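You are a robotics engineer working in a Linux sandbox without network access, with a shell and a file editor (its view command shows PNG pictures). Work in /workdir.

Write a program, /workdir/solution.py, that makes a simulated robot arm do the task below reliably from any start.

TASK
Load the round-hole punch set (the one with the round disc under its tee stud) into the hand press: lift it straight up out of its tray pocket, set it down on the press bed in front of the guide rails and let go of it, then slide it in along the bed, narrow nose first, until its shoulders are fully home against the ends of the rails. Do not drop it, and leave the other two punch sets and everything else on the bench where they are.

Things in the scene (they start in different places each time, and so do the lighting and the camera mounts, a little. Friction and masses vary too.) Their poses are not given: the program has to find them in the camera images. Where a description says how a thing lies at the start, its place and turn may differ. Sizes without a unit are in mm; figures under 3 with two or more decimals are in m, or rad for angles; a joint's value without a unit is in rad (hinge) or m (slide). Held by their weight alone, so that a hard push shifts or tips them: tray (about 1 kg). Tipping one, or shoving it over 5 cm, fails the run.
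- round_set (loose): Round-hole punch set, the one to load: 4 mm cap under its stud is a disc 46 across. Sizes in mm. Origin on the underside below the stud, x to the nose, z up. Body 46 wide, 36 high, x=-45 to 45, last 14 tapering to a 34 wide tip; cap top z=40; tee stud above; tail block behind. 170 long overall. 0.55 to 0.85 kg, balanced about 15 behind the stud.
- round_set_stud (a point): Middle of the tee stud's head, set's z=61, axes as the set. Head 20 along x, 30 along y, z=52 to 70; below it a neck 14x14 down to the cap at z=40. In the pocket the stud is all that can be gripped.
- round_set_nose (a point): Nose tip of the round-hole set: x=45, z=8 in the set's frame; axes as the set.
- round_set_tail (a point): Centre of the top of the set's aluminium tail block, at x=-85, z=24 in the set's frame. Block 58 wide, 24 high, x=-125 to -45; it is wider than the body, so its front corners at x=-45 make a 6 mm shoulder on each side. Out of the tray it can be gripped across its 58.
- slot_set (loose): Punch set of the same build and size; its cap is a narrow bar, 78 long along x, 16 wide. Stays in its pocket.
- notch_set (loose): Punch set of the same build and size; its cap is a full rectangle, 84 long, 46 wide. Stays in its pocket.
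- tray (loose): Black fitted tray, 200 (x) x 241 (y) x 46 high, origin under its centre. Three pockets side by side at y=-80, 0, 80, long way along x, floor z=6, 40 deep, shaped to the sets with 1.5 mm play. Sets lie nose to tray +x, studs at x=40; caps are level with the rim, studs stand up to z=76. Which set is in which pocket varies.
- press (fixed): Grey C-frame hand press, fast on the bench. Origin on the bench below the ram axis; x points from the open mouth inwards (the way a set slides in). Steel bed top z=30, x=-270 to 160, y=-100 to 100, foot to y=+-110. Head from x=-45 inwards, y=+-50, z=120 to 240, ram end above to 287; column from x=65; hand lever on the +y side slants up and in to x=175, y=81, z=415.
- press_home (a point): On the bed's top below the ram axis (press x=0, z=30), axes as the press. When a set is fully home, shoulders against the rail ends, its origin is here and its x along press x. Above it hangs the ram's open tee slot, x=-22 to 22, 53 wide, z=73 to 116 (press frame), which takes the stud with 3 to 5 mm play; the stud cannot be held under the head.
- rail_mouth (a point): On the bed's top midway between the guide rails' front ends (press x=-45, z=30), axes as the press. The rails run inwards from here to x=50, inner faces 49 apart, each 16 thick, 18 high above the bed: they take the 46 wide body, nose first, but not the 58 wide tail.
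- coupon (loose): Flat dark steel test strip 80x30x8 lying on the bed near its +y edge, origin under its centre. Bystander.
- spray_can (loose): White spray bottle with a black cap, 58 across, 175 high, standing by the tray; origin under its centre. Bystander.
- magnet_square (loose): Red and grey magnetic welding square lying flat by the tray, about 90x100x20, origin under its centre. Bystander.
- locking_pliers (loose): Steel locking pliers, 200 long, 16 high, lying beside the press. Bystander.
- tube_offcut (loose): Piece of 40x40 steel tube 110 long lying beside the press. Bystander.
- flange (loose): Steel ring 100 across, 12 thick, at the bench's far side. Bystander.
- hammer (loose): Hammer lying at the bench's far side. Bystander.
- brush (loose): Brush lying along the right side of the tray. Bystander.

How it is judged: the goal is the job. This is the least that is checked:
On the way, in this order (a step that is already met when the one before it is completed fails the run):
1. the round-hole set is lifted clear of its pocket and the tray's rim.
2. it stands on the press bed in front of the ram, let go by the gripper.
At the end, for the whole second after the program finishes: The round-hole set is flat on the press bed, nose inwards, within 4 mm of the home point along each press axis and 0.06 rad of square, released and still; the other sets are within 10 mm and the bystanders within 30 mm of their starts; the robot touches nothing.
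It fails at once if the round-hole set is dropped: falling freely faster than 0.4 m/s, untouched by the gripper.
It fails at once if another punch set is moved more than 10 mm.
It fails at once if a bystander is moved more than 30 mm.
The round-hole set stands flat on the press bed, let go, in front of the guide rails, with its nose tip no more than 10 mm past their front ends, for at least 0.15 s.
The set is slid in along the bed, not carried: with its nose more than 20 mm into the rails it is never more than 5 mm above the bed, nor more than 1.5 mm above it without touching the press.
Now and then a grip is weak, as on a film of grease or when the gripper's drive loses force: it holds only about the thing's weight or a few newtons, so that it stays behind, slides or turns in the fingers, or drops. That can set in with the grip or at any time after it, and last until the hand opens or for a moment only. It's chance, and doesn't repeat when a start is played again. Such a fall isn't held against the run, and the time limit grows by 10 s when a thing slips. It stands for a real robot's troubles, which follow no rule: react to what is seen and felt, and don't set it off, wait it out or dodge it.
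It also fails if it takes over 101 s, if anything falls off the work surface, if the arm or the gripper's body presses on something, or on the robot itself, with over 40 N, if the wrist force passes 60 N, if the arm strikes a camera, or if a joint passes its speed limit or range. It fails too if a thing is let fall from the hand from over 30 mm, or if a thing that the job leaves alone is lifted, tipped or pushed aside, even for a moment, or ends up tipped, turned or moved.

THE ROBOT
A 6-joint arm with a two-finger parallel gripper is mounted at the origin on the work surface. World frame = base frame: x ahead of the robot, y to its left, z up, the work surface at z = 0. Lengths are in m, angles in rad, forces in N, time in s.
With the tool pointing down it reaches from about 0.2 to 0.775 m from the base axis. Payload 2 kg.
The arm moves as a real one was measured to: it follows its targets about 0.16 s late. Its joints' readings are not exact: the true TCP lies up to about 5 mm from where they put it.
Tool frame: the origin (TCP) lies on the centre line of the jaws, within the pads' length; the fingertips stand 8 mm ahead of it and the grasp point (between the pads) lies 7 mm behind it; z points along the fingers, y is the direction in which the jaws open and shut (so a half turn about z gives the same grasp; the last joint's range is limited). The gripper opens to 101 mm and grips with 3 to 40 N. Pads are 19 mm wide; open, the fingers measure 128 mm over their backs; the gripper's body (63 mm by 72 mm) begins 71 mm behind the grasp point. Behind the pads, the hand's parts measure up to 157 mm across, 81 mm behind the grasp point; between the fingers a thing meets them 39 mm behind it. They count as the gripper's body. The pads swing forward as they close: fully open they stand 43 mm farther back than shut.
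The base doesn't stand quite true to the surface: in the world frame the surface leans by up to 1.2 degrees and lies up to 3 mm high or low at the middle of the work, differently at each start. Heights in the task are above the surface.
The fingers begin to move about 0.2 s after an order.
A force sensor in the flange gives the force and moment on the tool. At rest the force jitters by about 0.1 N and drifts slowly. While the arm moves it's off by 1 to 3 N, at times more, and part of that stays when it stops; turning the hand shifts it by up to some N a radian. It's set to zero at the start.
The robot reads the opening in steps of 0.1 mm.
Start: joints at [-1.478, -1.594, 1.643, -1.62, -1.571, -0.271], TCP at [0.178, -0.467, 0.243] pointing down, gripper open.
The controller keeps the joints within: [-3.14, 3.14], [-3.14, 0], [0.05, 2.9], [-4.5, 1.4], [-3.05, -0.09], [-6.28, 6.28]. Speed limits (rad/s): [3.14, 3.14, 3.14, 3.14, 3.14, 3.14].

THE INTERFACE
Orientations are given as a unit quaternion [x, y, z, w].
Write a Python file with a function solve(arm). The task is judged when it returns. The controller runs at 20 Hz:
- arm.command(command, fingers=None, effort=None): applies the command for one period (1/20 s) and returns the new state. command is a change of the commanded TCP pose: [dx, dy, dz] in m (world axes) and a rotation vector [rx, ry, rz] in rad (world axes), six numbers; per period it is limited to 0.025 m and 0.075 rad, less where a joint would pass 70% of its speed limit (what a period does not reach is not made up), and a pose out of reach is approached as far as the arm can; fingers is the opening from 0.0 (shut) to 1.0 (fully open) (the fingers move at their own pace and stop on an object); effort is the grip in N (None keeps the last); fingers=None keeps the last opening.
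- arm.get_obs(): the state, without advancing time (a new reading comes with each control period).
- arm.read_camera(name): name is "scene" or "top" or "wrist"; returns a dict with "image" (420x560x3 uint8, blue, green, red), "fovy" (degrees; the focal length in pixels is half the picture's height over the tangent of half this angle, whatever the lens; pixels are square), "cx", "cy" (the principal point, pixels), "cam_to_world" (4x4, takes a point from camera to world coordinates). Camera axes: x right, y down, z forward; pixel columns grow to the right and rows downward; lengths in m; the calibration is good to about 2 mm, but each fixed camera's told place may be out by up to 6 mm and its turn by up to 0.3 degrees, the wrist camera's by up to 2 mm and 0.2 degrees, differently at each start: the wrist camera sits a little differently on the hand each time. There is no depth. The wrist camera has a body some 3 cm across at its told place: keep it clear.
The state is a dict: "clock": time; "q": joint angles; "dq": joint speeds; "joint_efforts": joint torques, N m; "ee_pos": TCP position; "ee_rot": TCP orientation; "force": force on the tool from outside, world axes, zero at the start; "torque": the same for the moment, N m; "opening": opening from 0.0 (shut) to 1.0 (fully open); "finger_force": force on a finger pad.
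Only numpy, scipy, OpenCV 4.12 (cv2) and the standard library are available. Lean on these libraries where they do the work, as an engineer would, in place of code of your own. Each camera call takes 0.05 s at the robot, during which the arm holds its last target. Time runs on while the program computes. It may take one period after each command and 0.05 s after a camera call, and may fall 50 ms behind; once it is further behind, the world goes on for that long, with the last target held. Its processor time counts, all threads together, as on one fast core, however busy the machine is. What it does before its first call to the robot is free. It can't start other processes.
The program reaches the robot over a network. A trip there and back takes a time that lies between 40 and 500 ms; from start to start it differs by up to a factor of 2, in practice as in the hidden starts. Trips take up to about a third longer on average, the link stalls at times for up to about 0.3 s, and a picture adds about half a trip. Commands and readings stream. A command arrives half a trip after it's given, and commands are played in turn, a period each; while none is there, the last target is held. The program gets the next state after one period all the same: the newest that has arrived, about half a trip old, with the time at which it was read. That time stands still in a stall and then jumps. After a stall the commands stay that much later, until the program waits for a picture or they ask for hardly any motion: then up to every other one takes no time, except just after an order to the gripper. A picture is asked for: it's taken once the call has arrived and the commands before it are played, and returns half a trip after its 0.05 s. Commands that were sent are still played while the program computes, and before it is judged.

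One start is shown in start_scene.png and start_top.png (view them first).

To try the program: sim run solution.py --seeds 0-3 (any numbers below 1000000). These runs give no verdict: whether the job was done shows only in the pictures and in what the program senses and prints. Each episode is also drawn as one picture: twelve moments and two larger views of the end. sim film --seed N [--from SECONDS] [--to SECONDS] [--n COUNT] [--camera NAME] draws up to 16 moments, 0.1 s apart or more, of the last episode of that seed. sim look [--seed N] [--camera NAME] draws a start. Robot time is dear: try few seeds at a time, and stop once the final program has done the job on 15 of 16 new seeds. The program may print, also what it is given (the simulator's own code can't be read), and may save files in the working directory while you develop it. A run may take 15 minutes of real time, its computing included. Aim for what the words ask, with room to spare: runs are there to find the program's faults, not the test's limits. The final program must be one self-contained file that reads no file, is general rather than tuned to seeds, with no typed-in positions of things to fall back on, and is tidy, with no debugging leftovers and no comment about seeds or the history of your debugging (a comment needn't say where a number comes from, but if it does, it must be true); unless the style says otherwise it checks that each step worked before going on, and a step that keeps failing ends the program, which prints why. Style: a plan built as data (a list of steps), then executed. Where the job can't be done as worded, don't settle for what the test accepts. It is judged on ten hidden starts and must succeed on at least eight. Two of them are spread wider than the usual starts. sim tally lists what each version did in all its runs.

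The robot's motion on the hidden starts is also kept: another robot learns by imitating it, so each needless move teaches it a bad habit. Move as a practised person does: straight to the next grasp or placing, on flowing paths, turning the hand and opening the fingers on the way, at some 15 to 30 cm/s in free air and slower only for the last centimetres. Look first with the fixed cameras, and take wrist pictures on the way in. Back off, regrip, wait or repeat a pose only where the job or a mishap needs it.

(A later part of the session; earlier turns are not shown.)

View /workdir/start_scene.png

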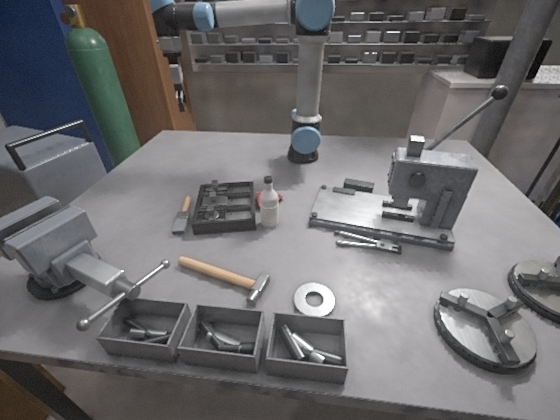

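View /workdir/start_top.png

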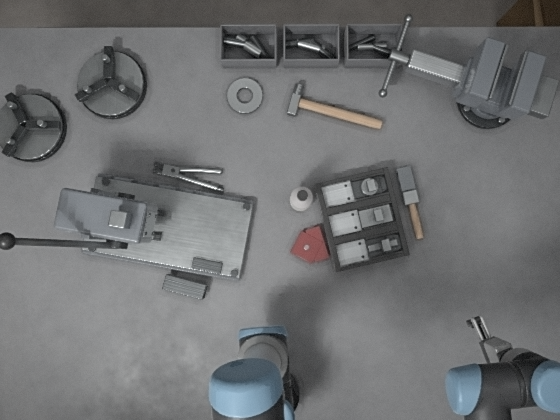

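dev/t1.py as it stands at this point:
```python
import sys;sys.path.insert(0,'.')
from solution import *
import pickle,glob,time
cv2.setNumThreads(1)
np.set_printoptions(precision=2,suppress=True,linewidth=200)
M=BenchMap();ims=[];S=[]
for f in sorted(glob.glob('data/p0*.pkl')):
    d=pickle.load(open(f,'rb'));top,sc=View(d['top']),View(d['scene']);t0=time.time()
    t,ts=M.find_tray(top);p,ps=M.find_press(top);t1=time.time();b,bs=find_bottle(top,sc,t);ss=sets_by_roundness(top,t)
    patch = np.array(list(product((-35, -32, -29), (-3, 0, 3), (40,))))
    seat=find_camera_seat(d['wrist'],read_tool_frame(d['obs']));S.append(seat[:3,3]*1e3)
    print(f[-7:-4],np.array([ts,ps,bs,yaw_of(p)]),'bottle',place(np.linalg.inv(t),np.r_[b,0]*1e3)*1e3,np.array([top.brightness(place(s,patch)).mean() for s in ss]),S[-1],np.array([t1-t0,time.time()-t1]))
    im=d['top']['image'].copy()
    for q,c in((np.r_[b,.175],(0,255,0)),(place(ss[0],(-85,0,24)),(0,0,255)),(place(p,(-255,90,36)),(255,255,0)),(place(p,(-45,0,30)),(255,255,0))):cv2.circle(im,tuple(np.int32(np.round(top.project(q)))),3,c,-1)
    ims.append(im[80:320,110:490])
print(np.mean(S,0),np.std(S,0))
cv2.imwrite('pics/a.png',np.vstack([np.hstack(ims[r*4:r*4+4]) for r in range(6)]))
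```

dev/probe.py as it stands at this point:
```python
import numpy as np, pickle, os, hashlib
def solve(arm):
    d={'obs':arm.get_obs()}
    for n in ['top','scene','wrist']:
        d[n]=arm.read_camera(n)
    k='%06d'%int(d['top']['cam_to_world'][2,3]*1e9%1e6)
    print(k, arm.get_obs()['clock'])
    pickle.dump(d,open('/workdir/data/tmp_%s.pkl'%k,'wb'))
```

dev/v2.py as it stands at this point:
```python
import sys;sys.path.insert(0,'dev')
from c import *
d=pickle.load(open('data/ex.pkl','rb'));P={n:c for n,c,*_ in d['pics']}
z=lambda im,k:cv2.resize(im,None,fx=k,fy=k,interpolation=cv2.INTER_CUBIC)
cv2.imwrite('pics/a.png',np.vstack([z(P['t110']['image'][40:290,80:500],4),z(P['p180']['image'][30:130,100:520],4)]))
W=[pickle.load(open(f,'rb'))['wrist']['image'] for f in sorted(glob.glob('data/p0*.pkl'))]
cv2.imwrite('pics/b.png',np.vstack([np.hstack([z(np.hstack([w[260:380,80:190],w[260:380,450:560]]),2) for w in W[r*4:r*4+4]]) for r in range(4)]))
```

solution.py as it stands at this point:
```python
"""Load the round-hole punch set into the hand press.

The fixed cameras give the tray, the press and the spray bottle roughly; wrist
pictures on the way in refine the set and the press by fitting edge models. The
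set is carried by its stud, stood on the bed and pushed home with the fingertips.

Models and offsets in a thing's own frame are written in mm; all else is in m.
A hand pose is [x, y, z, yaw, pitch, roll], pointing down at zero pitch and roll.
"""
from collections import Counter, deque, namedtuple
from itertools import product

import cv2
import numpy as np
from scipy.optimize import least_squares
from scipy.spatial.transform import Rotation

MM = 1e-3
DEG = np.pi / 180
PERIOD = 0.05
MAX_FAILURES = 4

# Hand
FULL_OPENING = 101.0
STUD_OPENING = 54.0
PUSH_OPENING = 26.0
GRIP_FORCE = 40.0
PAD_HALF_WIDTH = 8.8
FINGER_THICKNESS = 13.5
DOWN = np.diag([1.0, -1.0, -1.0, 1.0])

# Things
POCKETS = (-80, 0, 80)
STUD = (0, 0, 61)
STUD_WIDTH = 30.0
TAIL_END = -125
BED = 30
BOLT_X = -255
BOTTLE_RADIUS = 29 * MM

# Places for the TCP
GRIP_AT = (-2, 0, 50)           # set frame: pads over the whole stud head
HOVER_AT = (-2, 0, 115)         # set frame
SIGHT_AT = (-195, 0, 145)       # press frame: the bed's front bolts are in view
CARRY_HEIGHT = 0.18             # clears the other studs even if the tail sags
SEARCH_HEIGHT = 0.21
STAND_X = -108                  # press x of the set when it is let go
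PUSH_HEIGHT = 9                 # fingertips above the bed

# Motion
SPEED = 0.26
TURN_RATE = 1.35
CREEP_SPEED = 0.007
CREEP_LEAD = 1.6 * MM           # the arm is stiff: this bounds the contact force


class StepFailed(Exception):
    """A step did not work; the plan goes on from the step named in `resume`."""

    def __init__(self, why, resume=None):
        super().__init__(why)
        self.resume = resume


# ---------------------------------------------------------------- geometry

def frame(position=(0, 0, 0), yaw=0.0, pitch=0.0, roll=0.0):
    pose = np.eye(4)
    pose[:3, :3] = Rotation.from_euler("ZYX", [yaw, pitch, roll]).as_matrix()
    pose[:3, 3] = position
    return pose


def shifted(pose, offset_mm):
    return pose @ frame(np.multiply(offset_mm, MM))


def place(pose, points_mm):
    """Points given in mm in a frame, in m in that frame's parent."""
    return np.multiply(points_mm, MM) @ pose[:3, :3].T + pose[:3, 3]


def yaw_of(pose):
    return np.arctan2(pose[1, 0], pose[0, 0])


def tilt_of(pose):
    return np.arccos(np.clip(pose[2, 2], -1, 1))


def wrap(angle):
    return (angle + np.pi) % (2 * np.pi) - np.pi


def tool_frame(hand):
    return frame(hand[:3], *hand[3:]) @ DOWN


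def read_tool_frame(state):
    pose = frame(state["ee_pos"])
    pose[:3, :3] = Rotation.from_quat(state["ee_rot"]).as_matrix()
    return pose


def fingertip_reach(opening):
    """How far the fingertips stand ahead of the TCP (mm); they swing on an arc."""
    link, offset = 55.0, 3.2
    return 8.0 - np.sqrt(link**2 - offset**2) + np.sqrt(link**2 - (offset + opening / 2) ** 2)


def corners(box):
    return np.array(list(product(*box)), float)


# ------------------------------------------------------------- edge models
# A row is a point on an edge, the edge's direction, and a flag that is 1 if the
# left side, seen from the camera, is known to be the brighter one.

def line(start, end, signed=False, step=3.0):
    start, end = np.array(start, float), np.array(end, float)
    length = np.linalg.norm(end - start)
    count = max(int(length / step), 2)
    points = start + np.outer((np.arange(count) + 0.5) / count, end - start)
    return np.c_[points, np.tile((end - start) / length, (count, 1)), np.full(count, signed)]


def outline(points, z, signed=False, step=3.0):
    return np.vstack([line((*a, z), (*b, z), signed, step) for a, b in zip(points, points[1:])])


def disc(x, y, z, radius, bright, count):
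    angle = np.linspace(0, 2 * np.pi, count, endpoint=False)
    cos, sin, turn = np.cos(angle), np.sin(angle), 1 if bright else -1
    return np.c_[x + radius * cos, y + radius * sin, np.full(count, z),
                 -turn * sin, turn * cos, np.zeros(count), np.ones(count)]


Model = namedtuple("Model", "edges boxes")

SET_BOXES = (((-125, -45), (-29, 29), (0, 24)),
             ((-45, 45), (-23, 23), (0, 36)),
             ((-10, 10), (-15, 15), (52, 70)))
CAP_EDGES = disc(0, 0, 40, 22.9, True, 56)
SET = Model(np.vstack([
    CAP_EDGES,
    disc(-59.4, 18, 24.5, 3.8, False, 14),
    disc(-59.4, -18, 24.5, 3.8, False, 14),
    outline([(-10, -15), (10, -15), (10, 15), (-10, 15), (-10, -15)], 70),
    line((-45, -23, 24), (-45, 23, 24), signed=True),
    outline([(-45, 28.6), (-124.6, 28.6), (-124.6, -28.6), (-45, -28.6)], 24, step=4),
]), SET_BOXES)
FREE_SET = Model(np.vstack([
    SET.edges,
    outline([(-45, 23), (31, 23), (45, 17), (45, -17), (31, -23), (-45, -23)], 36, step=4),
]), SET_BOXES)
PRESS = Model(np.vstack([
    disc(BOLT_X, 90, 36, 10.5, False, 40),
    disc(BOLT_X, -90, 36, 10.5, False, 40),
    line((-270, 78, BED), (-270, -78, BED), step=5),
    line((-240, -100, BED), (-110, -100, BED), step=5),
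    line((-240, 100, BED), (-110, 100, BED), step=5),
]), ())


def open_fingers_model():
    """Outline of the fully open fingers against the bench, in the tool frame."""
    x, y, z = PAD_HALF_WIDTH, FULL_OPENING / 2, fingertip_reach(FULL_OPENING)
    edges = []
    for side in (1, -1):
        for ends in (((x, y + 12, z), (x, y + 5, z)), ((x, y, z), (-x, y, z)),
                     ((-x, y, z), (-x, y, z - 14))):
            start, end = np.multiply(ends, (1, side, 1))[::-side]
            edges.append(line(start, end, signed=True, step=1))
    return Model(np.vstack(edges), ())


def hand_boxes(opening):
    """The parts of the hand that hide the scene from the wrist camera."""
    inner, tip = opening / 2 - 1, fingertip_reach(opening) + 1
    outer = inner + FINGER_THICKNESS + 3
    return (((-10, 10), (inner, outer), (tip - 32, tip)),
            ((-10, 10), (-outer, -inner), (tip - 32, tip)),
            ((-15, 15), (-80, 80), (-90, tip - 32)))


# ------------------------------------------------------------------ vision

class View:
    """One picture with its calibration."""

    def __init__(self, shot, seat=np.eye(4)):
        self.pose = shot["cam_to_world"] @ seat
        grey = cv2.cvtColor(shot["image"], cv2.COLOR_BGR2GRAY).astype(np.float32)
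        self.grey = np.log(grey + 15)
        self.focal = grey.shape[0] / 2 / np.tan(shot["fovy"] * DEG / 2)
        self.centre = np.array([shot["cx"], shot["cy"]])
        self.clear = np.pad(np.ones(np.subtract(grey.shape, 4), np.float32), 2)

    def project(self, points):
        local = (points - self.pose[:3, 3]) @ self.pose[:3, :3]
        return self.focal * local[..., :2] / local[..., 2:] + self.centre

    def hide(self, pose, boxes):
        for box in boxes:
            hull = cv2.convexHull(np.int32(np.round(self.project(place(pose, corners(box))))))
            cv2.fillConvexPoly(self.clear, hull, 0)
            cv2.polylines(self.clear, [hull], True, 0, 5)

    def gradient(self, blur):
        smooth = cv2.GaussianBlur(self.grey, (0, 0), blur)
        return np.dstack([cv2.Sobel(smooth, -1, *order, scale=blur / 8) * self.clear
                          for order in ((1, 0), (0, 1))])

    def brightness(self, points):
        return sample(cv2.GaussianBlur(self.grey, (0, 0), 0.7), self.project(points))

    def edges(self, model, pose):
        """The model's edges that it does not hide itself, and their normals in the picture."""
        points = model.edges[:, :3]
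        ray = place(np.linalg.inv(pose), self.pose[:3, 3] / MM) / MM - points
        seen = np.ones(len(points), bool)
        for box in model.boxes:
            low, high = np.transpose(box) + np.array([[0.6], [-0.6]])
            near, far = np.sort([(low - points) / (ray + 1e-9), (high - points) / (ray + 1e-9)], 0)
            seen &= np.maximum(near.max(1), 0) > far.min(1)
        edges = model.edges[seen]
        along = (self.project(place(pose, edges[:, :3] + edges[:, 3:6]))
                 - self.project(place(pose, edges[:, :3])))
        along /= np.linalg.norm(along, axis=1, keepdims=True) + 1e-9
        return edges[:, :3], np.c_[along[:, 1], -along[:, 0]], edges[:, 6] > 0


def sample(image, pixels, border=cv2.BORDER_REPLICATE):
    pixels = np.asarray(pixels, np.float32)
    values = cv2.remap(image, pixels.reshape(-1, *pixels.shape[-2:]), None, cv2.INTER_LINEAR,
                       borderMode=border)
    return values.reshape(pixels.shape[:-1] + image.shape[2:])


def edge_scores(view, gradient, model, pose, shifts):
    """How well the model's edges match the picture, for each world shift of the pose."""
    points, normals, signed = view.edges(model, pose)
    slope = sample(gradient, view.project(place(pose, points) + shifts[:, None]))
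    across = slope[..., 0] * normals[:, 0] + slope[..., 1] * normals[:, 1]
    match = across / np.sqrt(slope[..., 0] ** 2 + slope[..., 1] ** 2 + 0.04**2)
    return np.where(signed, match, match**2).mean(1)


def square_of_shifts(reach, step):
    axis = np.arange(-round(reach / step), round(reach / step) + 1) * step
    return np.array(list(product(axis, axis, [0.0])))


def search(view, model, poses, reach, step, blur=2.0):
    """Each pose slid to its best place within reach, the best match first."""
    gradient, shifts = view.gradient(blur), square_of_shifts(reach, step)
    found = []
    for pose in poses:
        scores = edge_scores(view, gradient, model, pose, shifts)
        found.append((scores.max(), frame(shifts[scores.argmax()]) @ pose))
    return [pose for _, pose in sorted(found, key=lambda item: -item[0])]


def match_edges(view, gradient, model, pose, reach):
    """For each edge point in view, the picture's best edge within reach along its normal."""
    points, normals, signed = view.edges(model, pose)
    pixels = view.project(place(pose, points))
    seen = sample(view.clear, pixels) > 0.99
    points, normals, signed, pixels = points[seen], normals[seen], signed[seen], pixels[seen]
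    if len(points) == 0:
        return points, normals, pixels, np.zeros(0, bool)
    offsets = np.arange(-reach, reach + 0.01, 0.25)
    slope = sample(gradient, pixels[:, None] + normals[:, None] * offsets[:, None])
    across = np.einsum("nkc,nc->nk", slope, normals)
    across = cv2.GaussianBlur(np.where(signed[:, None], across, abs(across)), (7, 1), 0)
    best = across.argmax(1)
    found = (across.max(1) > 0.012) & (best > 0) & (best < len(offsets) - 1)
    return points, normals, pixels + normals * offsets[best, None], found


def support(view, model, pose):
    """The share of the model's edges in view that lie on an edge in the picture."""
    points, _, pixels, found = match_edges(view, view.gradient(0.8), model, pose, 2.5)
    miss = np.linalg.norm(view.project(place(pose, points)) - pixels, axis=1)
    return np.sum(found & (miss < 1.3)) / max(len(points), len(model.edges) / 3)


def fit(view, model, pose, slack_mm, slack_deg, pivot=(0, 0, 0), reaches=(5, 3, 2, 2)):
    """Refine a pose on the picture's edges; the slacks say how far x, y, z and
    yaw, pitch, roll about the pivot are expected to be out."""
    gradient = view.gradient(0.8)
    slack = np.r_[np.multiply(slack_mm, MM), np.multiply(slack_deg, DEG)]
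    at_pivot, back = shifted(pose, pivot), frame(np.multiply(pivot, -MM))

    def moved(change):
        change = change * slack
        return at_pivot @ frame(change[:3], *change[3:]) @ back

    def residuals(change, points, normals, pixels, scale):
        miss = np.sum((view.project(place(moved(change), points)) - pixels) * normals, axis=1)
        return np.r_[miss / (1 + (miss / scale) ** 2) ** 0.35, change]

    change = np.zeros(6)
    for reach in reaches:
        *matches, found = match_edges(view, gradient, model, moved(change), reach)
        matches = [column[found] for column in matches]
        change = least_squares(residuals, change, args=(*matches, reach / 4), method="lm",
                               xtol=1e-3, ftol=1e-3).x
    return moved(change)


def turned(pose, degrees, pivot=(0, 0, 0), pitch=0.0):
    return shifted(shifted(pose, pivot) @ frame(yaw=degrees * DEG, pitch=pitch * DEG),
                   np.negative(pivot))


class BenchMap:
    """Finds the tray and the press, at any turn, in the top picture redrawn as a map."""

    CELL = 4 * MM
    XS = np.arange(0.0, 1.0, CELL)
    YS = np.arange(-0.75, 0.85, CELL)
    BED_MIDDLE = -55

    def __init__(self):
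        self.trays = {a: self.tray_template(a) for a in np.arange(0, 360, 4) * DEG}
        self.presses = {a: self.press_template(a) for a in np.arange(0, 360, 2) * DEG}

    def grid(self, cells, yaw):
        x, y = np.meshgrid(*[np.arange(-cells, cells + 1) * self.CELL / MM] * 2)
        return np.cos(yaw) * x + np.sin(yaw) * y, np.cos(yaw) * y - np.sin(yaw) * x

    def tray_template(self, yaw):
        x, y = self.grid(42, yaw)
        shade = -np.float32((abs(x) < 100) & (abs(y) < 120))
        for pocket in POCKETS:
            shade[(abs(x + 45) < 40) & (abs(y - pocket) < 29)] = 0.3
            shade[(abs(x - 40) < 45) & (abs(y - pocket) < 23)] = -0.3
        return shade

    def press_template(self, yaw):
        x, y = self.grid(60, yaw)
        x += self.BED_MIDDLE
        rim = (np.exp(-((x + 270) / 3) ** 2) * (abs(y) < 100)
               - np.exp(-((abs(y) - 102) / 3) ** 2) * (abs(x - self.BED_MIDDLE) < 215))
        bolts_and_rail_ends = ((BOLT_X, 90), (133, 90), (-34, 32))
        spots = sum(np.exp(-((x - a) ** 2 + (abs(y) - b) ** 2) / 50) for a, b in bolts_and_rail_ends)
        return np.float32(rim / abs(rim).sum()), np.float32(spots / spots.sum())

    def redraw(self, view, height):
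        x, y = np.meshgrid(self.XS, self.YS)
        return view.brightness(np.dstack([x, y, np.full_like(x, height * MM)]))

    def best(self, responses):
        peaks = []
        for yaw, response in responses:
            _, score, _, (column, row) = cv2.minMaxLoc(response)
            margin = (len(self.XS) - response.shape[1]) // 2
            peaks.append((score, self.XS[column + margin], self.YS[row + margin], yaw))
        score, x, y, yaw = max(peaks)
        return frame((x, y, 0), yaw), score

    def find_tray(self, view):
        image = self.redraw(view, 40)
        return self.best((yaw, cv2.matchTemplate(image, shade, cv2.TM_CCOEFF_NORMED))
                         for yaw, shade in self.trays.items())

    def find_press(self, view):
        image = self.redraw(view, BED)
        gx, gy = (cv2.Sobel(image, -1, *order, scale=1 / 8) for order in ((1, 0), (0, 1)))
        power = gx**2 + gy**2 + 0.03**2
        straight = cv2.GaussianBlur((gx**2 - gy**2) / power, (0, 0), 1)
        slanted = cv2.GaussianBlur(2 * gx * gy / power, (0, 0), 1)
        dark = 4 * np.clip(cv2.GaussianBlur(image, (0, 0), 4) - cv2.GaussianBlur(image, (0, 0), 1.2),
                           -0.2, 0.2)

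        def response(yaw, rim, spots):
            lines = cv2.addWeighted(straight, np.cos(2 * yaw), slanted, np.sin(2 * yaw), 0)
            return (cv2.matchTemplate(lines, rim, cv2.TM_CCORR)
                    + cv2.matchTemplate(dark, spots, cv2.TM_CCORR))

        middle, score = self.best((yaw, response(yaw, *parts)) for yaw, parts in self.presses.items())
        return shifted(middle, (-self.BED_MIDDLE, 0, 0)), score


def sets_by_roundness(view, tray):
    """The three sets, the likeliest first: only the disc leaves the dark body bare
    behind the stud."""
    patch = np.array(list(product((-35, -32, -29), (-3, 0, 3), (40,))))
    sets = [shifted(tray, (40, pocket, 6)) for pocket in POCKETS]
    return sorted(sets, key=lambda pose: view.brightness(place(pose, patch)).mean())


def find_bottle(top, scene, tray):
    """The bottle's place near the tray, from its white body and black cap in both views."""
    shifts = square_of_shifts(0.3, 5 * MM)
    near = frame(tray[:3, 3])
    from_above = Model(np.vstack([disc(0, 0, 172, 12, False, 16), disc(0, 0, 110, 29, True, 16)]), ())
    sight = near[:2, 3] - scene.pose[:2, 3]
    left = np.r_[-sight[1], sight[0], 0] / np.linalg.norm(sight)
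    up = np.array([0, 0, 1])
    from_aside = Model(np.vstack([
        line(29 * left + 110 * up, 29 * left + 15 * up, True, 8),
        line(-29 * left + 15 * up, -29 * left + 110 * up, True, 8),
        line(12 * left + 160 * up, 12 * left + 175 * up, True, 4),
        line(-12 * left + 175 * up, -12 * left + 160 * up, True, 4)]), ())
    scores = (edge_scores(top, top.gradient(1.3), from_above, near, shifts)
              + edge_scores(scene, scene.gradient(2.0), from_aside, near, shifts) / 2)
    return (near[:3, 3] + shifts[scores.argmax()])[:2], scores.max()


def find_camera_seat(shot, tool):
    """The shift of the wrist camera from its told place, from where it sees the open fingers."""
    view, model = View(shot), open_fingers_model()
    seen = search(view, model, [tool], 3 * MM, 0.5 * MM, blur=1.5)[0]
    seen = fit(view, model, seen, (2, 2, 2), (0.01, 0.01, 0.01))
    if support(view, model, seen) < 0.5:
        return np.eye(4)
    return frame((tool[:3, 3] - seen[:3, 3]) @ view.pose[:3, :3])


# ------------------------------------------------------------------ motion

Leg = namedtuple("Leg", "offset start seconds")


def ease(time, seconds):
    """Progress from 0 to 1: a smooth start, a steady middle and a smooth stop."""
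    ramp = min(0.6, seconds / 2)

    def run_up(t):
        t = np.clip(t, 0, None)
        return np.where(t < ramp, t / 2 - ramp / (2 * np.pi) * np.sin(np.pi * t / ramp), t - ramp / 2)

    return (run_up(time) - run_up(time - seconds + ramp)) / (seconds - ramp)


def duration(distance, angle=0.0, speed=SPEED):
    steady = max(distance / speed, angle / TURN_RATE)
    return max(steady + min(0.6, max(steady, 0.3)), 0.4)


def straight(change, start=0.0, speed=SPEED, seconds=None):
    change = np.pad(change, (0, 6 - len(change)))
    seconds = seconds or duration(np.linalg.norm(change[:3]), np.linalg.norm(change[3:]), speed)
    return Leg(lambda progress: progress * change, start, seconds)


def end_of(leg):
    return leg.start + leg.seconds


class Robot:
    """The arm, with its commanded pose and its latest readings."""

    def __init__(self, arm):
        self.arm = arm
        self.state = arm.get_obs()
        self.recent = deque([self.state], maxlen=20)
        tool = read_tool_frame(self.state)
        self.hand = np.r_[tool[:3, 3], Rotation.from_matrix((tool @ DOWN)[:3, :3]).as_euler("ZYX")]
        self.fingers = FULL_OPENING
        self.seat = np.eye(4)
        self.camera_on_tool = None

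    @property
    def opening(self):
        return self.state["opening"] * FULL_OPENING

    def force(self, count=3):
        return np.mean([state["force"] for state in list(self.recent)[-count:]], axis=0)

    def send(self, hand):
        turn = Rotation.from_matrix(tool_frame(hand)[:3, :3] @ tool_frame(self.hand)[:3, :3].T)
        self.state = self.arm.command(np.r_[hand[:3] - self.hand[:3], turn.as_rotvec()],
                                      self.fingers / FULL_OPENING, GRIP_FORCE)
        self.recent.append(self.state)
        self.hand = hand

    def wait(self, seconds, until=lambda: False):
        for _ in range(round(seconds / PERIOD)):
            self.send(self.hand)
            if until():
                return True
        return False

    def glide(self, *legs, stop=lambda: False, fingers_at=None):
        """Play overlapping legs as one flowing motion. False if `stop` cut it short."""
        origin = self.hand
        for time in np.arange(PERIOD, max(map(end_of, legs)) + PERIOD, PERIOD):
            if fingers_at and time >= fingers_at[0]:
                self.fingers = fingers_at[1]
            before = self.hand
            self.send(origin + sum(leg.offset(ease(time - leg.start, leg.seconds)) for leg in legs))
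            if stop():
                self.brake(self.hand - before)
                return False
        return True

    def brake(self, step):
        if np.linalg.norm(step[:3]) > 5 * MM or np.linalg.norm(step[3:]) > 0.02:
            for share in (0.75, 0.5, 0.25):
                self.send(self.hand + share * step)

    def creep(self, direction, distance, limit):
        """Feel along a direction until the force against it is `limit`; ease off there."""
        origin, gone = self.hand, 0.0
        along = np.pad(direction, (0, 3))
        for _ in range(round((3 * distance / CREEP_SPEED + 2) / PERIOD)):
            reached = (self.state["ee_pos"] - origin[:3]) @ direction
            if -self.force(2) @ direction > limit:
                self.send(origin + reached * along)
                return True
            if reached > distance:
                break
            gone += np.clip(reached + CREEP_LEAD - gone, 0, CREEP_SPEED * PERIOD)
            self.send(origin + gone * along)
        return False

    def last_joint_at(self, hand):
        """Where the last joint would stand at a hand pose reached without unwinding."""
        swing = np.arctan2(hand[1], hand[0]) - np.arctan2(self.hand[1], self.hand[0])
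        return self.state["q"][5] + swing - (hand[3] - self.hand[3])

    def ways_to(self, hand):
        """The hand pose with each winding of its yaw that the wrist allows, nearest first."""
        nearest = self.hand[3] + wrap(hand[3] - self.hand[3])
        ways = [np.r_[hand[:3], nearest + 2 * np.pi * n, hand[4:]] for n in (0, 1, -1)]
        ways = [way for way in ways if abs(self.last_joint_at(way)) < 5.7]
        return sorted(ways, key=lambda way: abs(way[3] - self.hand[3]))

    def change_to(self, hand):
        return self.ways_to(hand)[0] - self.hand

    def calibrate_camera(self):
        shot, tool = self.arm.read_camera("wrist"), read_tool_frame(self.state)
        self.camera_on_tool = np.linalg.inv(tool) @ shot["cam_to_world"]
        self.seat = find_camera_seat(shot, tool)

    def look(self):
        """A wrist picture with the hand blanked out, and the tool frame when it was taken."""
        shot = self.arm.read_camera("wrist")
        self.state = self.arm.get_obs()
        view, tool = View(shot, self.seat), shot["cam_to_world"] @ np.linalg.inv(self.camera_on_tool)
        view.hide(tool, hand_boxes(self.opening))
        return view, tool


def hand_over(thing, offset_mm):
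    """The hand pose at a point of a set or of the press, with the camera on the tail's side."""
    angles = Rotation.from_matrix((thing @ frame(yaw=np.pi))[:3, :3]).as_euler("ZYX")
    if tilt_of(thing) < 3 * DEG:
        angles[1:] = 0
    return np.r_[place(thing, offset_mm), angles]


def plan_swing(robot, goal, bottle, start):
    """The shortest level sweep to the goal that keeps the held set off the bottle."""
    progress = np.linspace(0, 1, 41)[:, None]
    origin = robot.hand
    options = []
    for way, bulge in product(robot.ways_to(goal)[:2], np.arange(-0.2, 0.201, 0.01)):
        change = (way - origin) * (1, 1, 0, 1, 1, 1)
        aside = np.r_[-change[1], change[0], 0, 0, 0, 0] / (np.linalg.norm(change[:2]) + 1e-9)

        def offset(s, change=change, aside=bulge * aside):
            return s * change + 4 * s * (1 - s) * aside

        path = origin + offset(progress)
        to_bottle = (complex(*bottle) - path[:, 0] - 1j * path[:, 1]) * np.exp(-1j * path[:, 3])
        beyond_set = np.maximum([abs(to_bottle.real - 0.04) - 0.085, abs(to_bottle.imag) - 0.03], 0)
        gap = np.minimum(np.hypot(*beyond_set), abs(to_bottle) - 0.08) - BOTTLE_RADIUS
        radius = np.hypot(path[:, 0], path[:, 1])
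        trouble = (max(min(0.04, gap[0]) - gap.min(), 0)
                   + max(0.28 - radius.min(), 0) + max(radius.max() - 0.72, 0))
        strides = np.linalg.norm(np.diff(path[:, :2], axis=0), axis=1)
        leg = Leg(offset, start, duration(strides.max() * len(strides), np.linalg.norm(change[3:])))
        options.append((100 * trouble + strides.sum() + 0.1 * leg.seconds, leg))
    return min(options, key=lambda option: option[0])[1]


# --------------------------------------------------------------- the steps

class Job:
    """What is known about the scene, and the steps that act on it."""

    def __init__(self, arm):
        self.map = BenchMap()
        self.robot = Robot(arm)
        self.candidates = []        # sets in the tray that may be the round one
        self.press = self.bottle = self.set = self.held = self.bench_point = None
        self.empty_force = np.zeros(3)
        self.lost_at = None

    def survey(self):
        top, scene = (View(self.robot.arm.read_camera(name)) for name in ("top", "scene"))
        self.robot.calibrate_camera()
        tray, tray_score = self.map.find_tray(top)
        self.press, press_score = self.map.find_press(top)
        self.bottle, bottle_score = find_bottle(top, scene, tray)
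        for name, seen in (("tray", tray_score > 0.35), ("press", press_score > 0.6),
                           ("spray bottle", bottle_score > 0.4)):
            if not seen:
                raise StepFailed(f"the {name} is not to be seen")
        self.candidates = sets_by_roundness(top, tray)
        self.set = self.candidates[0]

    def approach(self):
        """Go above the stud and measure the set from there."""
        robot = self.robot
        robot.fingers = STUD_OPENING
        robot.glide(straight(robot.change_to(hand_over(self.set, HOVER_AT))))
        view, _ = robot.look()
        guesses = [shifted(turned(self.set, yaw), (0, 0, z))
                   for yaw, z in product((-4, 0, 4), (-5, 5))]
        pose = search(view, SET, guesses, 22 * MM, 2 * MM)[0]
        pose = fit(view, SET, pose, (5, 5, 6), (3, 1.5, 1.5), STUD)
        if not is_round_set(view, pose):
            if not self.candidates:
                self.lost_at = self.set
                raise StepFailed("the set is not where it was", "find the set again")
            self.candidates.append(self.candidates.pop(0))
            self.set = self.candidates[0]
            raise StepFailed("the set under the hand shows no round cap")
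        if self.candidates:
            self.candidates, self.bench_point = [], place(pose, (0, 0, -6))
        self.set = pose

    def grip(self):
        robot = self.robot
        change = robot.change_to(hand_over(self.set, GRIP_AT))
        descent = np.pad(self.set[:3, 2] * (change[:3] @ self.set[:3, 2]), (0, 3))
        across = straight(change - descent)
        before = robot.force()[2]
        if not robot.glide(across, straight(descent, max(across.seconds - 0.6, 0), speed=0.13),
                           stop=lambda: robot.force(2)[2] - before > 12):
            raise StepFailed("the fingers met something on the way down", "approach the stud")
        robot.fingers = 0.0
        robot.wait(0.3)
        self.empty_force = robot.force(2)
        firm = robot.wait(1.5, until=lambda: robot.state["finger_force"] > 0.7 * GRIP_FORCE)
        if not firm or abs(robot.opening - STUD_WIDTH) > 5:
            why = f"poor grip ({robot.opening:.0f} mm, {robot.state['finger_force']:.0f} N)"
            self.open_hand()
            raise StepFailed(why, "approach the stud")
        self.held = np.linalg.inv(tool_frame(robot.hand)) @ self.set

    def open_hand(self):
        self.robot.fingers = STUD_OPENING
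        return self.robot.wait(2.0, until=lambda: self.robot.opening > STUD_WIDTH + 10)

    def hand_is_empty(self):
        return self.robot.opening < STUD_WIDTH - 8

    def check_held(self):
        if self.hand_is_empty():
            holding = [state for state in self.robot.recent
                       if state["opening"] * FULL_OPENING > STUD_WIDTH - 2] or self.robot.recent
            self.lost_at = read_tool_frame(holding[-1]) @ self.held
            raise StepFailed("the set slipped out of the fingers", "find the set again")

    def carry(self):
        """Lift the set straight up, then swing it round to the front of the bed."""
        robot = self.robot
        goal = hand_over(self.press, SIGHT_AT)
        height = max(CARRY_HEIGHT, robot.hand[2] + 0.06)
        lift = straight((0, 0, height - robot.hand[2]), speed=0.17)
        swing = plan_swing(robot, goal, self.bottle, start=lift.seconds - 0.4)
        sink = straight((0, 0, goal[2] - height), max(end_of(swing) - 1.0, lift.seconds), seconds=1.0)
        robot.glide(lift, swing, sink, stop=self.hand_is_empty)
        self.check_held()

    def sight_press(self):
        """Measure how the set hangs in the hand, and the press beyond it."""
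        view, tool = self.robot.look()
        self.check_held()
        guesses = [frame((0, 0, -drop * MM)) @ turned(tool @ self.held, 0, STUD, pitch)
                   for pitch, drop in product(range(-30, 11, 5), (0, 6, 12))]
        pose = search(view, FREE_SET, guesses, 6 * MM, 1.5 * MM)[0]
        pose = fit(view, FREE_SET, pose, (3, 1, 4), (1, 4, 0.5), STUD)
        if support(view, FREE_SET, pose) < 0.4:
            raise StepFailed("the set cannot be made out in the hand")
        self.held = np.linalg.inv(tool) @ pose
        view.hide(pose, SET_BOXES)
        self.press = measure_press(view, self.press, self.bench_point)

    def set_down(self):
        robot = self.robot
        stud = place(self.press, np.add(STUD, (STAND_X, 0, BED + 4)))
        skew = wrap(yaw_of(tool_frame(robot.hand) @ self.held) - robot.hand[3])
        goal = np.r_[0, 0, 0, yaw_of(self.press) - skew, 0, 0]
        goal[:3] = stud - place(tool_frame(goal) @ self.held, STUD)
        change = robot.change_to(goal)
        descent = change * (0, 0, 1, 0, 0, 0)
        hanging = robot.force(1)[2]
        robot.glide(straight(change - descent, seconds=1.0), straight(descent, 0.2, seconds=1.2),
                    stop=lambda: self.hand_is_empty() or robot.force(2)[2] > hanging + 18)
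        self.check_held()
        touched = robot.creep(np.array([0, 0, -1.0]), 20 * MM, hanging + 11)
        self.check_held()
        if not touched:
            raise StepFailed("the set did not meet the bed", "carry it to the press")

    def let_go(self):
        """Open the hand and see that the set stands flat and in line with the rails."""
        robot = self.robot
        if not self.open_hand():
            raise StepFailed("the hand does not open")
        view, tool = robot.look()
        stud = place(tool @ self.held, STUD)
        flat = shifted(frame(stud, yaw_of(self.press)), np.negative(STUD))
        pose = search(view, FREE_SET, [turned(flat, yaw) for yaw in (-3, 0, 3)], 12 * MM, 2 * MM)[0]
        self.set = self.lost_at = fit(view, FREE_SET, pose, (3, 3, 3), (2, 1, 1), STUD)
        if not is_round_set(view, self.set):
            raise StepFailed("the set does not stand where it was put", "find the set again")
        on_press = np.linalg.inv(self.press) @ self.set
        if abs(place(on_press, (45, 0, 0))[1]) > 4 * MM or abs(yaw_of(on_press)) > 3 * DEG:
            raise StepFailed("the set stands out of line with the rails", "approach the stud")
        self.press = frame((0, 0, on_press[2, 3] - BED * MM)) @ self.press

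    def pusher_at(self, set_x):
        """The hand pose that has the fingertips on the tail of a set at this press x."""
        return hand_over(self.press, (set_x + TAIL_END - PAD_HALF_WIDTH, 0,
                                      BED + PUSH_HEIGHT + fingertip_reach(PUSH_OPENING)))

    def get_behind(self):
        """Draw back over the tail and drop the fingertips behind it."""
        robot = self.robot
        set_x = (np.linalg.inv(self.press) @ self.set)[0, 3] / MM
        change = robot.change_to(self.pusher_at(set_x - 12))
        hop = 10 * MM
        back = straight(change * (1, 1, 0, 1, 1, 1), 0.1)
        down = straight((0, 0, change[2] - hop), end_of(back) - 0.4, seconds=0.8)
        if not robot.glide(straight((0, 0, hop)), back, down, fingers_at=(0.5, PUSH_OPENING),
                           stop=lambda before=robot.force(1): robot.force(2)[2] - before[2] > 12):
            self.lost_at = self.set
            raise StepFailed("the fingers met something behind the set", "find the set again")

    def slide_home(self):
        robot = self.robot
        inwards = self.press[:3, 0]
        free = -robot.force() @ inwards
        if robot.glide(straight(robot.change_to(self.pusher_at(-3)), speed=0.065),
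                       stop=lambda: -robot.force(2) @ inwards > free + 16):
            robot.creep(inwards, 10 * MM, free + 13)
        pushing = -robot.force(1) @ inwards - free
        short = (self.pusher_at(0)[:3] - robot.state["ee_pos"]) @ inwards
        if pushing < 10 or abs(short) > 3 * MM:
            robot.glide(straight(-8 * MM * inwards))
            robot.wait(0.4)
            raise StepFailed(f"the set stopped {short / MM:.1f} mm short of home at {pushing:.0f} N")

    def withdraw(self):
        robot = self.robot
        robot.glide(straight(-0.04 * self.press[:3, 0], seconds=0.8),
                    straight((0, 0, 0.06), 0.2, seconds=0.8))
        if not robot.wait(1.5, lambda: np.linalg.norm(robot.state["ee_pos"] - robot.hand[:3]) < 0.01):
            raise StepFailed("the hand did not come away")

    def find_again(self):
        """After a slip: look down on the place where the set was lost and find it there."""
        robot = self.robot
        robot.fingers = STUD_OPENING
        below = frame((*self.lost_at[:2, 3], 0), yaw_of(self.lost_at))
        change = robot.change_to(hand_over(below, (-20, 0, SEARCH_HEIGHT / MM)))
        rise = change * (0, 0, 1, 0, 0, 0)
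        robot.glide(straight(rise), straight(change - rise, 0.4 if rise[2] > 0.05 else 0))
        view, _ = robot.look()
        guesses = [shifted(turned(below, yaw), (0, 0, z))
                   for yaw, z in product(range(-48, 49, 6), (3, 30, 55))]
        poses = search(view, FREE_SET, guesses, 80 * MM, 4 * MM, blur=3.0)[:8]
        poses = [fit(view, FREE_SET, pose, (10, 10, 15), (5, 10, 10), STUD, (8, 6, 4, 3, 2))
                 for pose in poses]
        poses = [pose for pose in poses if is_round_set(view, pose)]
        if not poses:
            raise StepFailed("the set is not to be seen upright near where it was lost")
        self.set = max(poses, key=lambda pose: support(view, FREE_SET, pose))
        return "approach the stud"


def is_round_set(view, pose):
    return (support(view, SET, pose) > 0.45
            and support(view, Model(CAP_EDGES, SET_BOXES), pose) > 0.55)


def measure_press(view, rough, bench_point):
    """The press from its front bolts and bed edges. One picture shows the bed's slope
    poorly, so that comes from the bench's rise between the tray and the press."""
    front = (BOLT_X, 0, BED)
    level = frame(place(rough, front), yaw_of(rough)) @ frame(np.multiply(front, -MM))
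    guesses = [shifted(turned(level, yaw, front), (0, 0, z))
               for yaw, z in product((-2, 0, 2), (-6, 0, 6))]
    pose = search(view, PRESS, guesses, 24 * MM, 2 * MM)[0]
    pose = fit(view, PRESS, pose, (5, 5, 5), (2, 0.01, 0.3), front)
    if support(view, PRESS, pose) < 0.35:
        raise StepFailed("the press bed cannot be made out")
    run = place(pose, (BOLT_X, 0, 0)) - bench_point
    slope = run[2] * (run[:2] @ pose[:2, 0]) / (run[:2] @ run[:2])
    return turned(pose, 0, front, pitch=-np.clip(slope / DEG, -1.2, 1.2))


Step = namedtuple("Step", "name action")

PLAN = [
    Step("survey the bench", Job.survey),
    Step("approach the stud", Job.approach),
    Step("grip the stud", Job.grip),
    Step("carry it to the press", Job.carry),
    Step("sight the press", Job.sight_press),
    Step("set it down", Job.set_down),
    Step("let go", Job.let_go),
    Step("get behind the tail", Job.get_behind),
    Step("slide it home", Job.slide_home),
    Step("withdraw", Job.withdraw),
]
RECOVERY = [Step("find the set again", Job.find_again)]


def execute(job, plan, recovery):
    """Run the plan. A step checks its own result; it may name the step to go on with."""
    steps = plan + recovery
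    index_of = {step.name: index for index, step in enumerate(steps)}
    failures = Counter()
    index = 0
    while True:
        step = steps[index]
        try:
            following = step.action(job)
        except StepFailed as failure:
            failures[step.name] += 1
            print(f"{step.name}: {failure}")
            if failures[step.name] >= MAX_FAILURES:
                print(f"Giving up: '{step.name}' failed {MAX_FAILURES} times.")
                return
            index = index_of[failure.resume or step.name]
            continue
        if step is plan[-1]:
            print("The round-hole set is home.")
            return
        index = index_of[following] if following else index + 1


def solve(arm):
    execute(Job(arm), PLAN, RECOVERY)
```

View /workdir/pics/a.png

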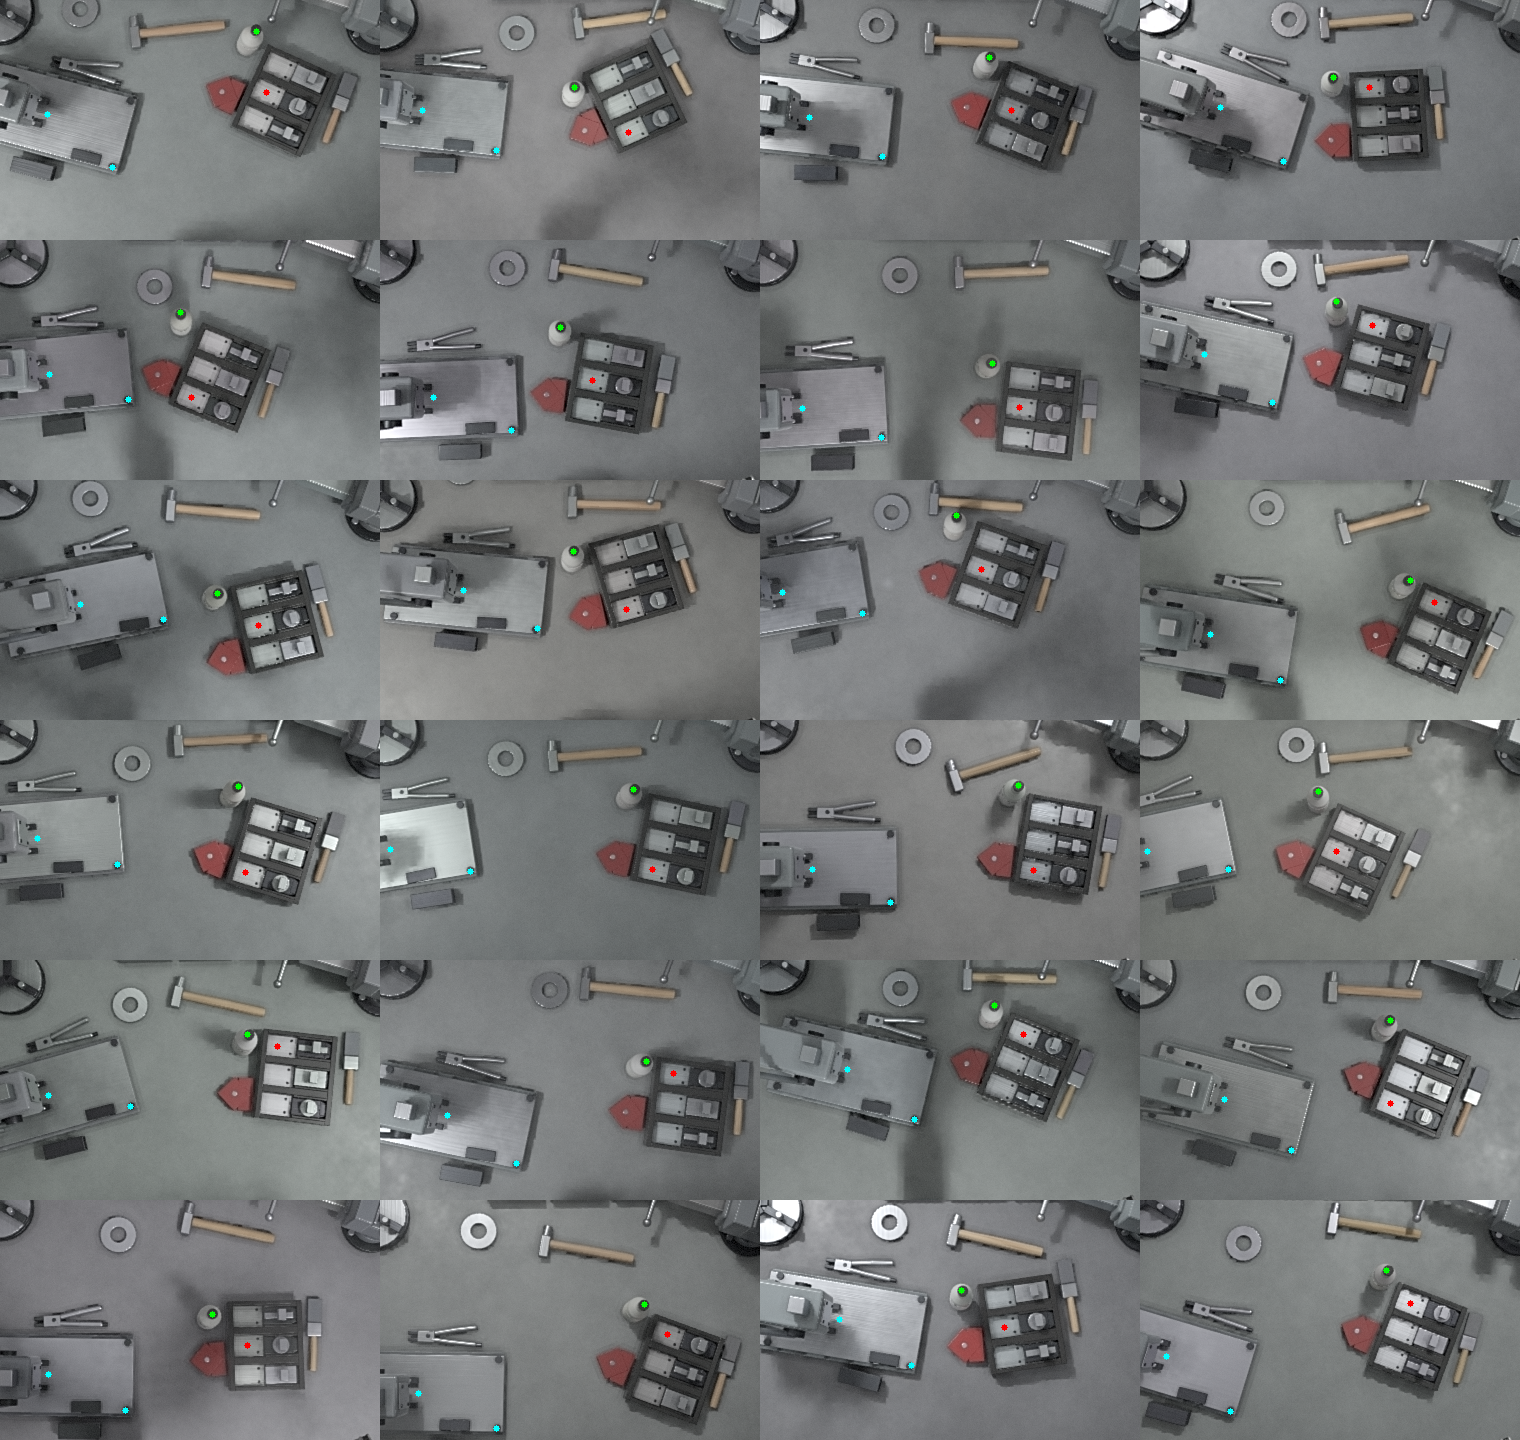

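```bash
cd /workdir; python3 - <<'E'
s=open('solution.py').read()
s=s.replace('''        grey = cv2.cvtColor(shot["image"], cv2.COLOR_BGR2GRAY).astype(np.float32)
        self.grey = np.log(grey + 15)
''','''        self.grey = grey = cv2.cvtColor(shot["image"], cv2.COLOR_BGR2GRAY).astype(np.float32) + 15
''')
s=s.replace('''        smooth = cv2.GaussianBlur(self.grey, (0, 0), blur)
        return np.dstack([cv2.Sobel(smooth, -1, *order, scale=blur / 8) * self.clear
''','''        smooth = cv2.GaussianBlur(self.grey, (0, 0), blur)
        weight = self.clear / cv2.blur(self.grey, (25, 25))
        return np.dstack([cv2.Sobel(smooth, -1, *order, scale=blur / 8) * weight
''')
s=s.replace("return sample(cv2.GaussianBlur(self.grey, (0, 0), 0.7), self.project(points))","return np.log(sample(cv2.GaussianBlur(self.grey, (0, 0), 0.7), self.project(points)))")
a=s.index('def sets_by_roundness');b=s.index('def find_bottle')
s=s[:a]+'''def roundness(view, pose):
    """Only the disc is bright beside the stud and leaves the dark body bare behind it."""
    beside = list(product((-12, -8, -4), (-16, 16), (40,)))
    behind = list(product((-36, -33, -30), (-3, 0, 3), (40,)))
    return view.brightness(place(pose, beside)).mean() - view.brightness(place(pose, behind)).mean()


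'''+s[b:]
s=s.replace('''sets_by_roundness(top, tray)
''','''sorted((shifted(tray, (40, pocket, 6)) for pocket in POCKETS),
                                 key=lambda pose: -roundness(top, pose))
''')
open('solution.py','w').write(s)
t=open('dev/t1.py').read()
t=t.replace("sets_by_roundness(top,t)","sorted((shifted(t,(40,k,6)) for k in POCKETS),key=lambda q:-roundness(top,q))").replace("top.brightness(place(s,patch)).mean()","roundness(top,s)")
open('dev/t1.py','w').write(t)
E
python3 dev/t1.py
cat > dev/rec.py <<'E'
# appended to solution.py for development runs: records pictures, states and estimates
import pickle as _pk, time as _t
class _Arm:
    def __init__(s,a): s.a=a;s.log=[];s.pics=[];s.step='';s.job=None
    def get_obs(s): return s.a.get_obs()
    def command(s,c,f=None,e=None):
        f,e=_meddle(s,f,e)
        o=s.a.command(c,f,e);s.log.append((s.step,s.job.robot.hand.copy(),o));return o
    def read_camera(s,n):
        c=s.a.read_camera(n);s.pics.append((s.step,n,c,s.a.get_obs()));return c
def _meddle(s,f,e): return f,e
def solve(arm):
    np.set_printoptions(precision=1,suppress=True,linewidth=200)
    a=_Arm(arm);job=a.job=Job(a);ev=[]
    def w(st):
        def f(j):
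            a.step=st.name;pre={k:getattr(j,k) for k in('set','press','held','lost_at','bottle','bench_point')}
            try: return st.action(j)
            finally: ev.append((st.name,j.robot.state['clock'],len(a.pics),pre,{k:getattr(j,k) for k in pre}))
        return Step(st.name,f)
    try:
        execute(job,[w(s) for s in PLAN],[w(s) for s in RECOVERY])
        a.step='end';a.read_camera('scene');a.read_camera('top')
    finally:
        k='%06d'%int(a.pics[0][2]['cam_to_world'][2,3]*1e9%1e6)
        print('KEY',k,' '.join('%s@%.1f'%(e[0].split()[0],e[1]) for e in ev))
        _pk.dump(dict(log=a.log,pics=a.pics,ev=ev,seat=job.robot.seat,cam=job.robot.camera_on_tool),open('/workdir/data/tmp_%s.pkl'%k,'wb'))
E
cat > dev/go.sh <<'E'
cd /workdir; cat solution.py dev/rec.py $2 > dev/run.py; sim run dev/run.py --seeds $1 | tee log.txt
python3 - <<'P'
import re,os
for blk in re.split(r'(?m)^(?=seed \d+:)',open('/workdir/log.txt').read()):
    m=re.match(r'seed (\d+):',blk);k=re.search(r'KEY (\d+)',blk)
    if m and k: os.rename(f'/workdir/data/tmp_{k[1]}.pkl',f'/workdir/data/r{int(m[1]):03d}.pkl')
P
E
cat > dev/t2.py <<'E'
import sys;sys.path.insert(0,'.')
from solution import *
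import pickle,time
np.set_printoptions(precision=2,suppress=True,linewidth=200)
d=pickle.load(open('data/ex.pkl','rb'));w=pickle.load(open('data/p002.pkl','rb'));seat=find_camera_seat(w['wrist'],read_tool_frame(w['obs']))
PI={n:c for n,c,*_ in d['pics']};t=frame((*d['t'][:2],0),d['t'][2]);p=frame((*d['p'][:2],0),d['p'][2])
sh=lambda T:np.r_[T[:3,3]*1e3,Rotation.from_matrix(T[:3,:3]).as_euler('ZYX',degrees=True)]
for n in('t140','t110'):
  for y in POCKETS:
    t0=time.time();v=View(PI[n],seat);s=shifted(t,(40,y,6))
    g=[shifted(turned(s, yaw), (0, 0, z)) for yaw, z in product((-4, 0, 4), (-5, 5))]
    q=search(v,SET,g,.022,.002)[0];t1=time.time();q=fit(v,SET,q,(5,5,6),(3,1.5,1.5),STUD)
    print(n,y,sh(q),support(v,SET,q),support(v,Model(CAP_EDGES,SET_BOXES),q),t1-t0,time.time()-t1)
    if y==0:bp=place(q,(0,0,-6))
for n in('p220','p180'):
    t0=time.time();v=View(PI[n],seat);q=measure_press(v,p,bp);print(sh(q),place(q,(-160,0,30))*1e3,support(v,PRESS,q),time.time()-t0)
E
python3 dev/t2.py
```

```text
000 [0.67 1.24 1.1  1.29] bottle [-142.15   97.56    0.  ] [ 0.51 -0.07 -0.62] [-0.94 -0.78  1.32] [0.31 0.09]
001 [0.65 1.22 0.93 1.47] bottle [-149.24   71.08    0.  ] [ 0.3  -0.14 -0.56] [ 0.8  -0.36  1.04] [0.32 0.08]
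002 [0.64 1.15 1.1  1.5 ] bottle [-159.96   75.58    0.  ] [ 0.58 -0.08 -0.5 ] [-0.92 -1.68  0.61] [0.3  0.07]
003 [0.67 1.18 1.24 1.29] bottle [-146.31   90.79    0.  ] [ 0.6  -0.14 -0.69] [-0.63  0.35  2.11] [0.31 0.07]
004 [0.73 1.21 0.78 1.68] bottle [-153.55   99.74    0.  ] [ 0.41 -0.14 -0.73] [-0.46  1.22 -0.06] [0.32 0.08]
005 [0.66 1.25 1.16 1.57] bottle [-150.6   105.45    0.  ] [ 0.52 -0.11 -0.6 ] [-0.9   1.83  0.27] [0.32 0.07]
006 [0.67 1.28 1.11 1.64] bottle [-146.28  100.26    0.  ] [ 0.39 -0.1  -0.69] [-1.02  0.04  2.39] [0.33 0.08]
007 [0.66 1.22 0.92 1.4 ] bottle [-150.32   86.2     0.  ] [ 0.53 -0.08 -0.61] [ 0.04 -0.11  1.73] [0.32 0.08]
008 [0.62 1.26 1.09 1.82] bottle [-150.43   99.34    0.  ] [ 0.54 -0.18 -1.11] [ 0.12 -0.11  1.66] [0.32 0.08]
009 [0.66 1.3  0.87 1.47] bottle [-152.85   89.64    0.  ] [ 0.51 -0.11 -0.92] [-1.27  0.28  0.91] [0.32 0.07]
010 [0.69 1.23 0.89 1.75] bottle [-152.75   81.8     0.  ] [ 0.41 -0.13 -0.56] [ 0.74 -0.35 -0.11] [0.32 0.07]
011 [0.63 1.22 1.03 1.4 ] bottle [-144.57   79.69    0.  ] [ 0.49 -0.18 -0.76] [-1.09 -0.8   0.42] [0.31 0.07]
012 [0.56 1.31 0.82 1.68] bottle [-144.67  105.46    0.  ] [-0.01 -0.08 -0.82] [-0.36 -0.1   2.26] [0.32 0.07]
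013 [0.68 1.24 1.11 1.71] bottle [-157.59   94.69    0.  ] [ 0.46 -0.1  -0.71] [-1.66 -0.65  1.95] [0.31 0.07]
014 [0.59 1.28 0.84 1.61] bottle [-146.54  111.24    0.  ] [ 0.22 -0.27 -0.77] [-1.04 -1.15  1.22] [0.3  0.07]
015 [0.57 1.2  0.96 1.78] bottle [-141.51  110.      0.  ] [ 0.37 -0.16 -0.79] [ 1.24 -0.06  2.49] [0.31 0.07]
016 [0.6  1.23 0.85 1.82] bottle [-144.19   80.37    0.  ] [ 0.19  0.03 -0.35] [-0.23 -0.94  1.08] [0.32 0.07]
017 [0.65 1.26 1.07 1.4 ] bottle [-145.24   90.31    0.  ] [ 0.46 -0.09 -0.71] [-0.01  1.13  2.26] [0.32 0.07]
018 [0.65 1.24 1.03 1.36] bottle [-147.93   85.84    0.  ] [ 0.53 -0.14 -0.81] [-0.68 -0.96  2.15] [0.33 0.08]
019 [0.54 1.2  0.83 1.33] bottle [-135.89   96.09    0.  ] [ 0.06  0.03 -0.44] [ 0.59 -0.87  0.5 ] [0.32 0.07]
020 [0.57 1.18 1.37 1.54] bottle [-152.46   75.37    0.  ] [ 0.28 -0.19 -0.52] [-0.55  0.3   2.13] [0.32 0.07]
021 [0.67 1.15 0.93 1.54] bottle [-157.29  109.02    0.  ] [ 0.51 -0.14 -0.67] [-0.68  0.28  1.82] [0.33 0.07]
022 [0.62 1.25 1.23 1.4 ] bottle [-150.34   97.59    0.  ] [ 0.59 -0.09 -0.56] [-0.89 -0.62  0.31] [0.33 0.07]
023 [0.67 1.2  0.79 1.29] bottle [-147.76  114.97    0.  ] [ 0.42 -0.2  -0.74] [-0.79 -1.22  2.59] [0.3  0.07]
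[-0.44 -0.22  1.38] [0.71 0.81 0.84]
t140 -80 [ 465.87 -296.19   -1.77 -110.08    1.77    0.94] 0.7702702702702703 0.24444444444444444 0.03571438789367676 0.01666545867919922
t140 0 [ 540.45 -323.83    1.88 -110.43    0.98   -0.57] 0.9533333333333334 1.0 0.035712242126464844 0.016630887985229492
t140 80 [ 615.76 -350.95    0.59 -110.37    1.92   -0.53] 0.7152777777777778 0.3488372093023256 0.035529136657714844 0.019807815551757812
t110 -80 [ 466.12 -296.21   -1.66 -109.86    2.04    1.37] 0.7642857142857142 0.15384615384615385 0.03523516654968262 0.014451265335083008
t110 0 [ 540.42 -324.31    1.72 -110.3     0.61   -0.27] 0.9375 1.0 0.03658604621887207 0.021101951599121094
t110 80 [ 615.52 -351.18    1.15 -110.43    1.6    -0.5 ] 0.6928571428571428 0.1794871794871795 0.038443565368652344 0.018667221069335938
[541.11 353.52   5.66  86.06  -0.84   0.09] [530.13 193.47  33.32] 0.7668711656441718 0.06828474998474121
[541.68 353.62   5.26  85.99  -0.8    0.06] [530.49 193.61  33.01] 0.7361963190184049 0.06561875343322754
```

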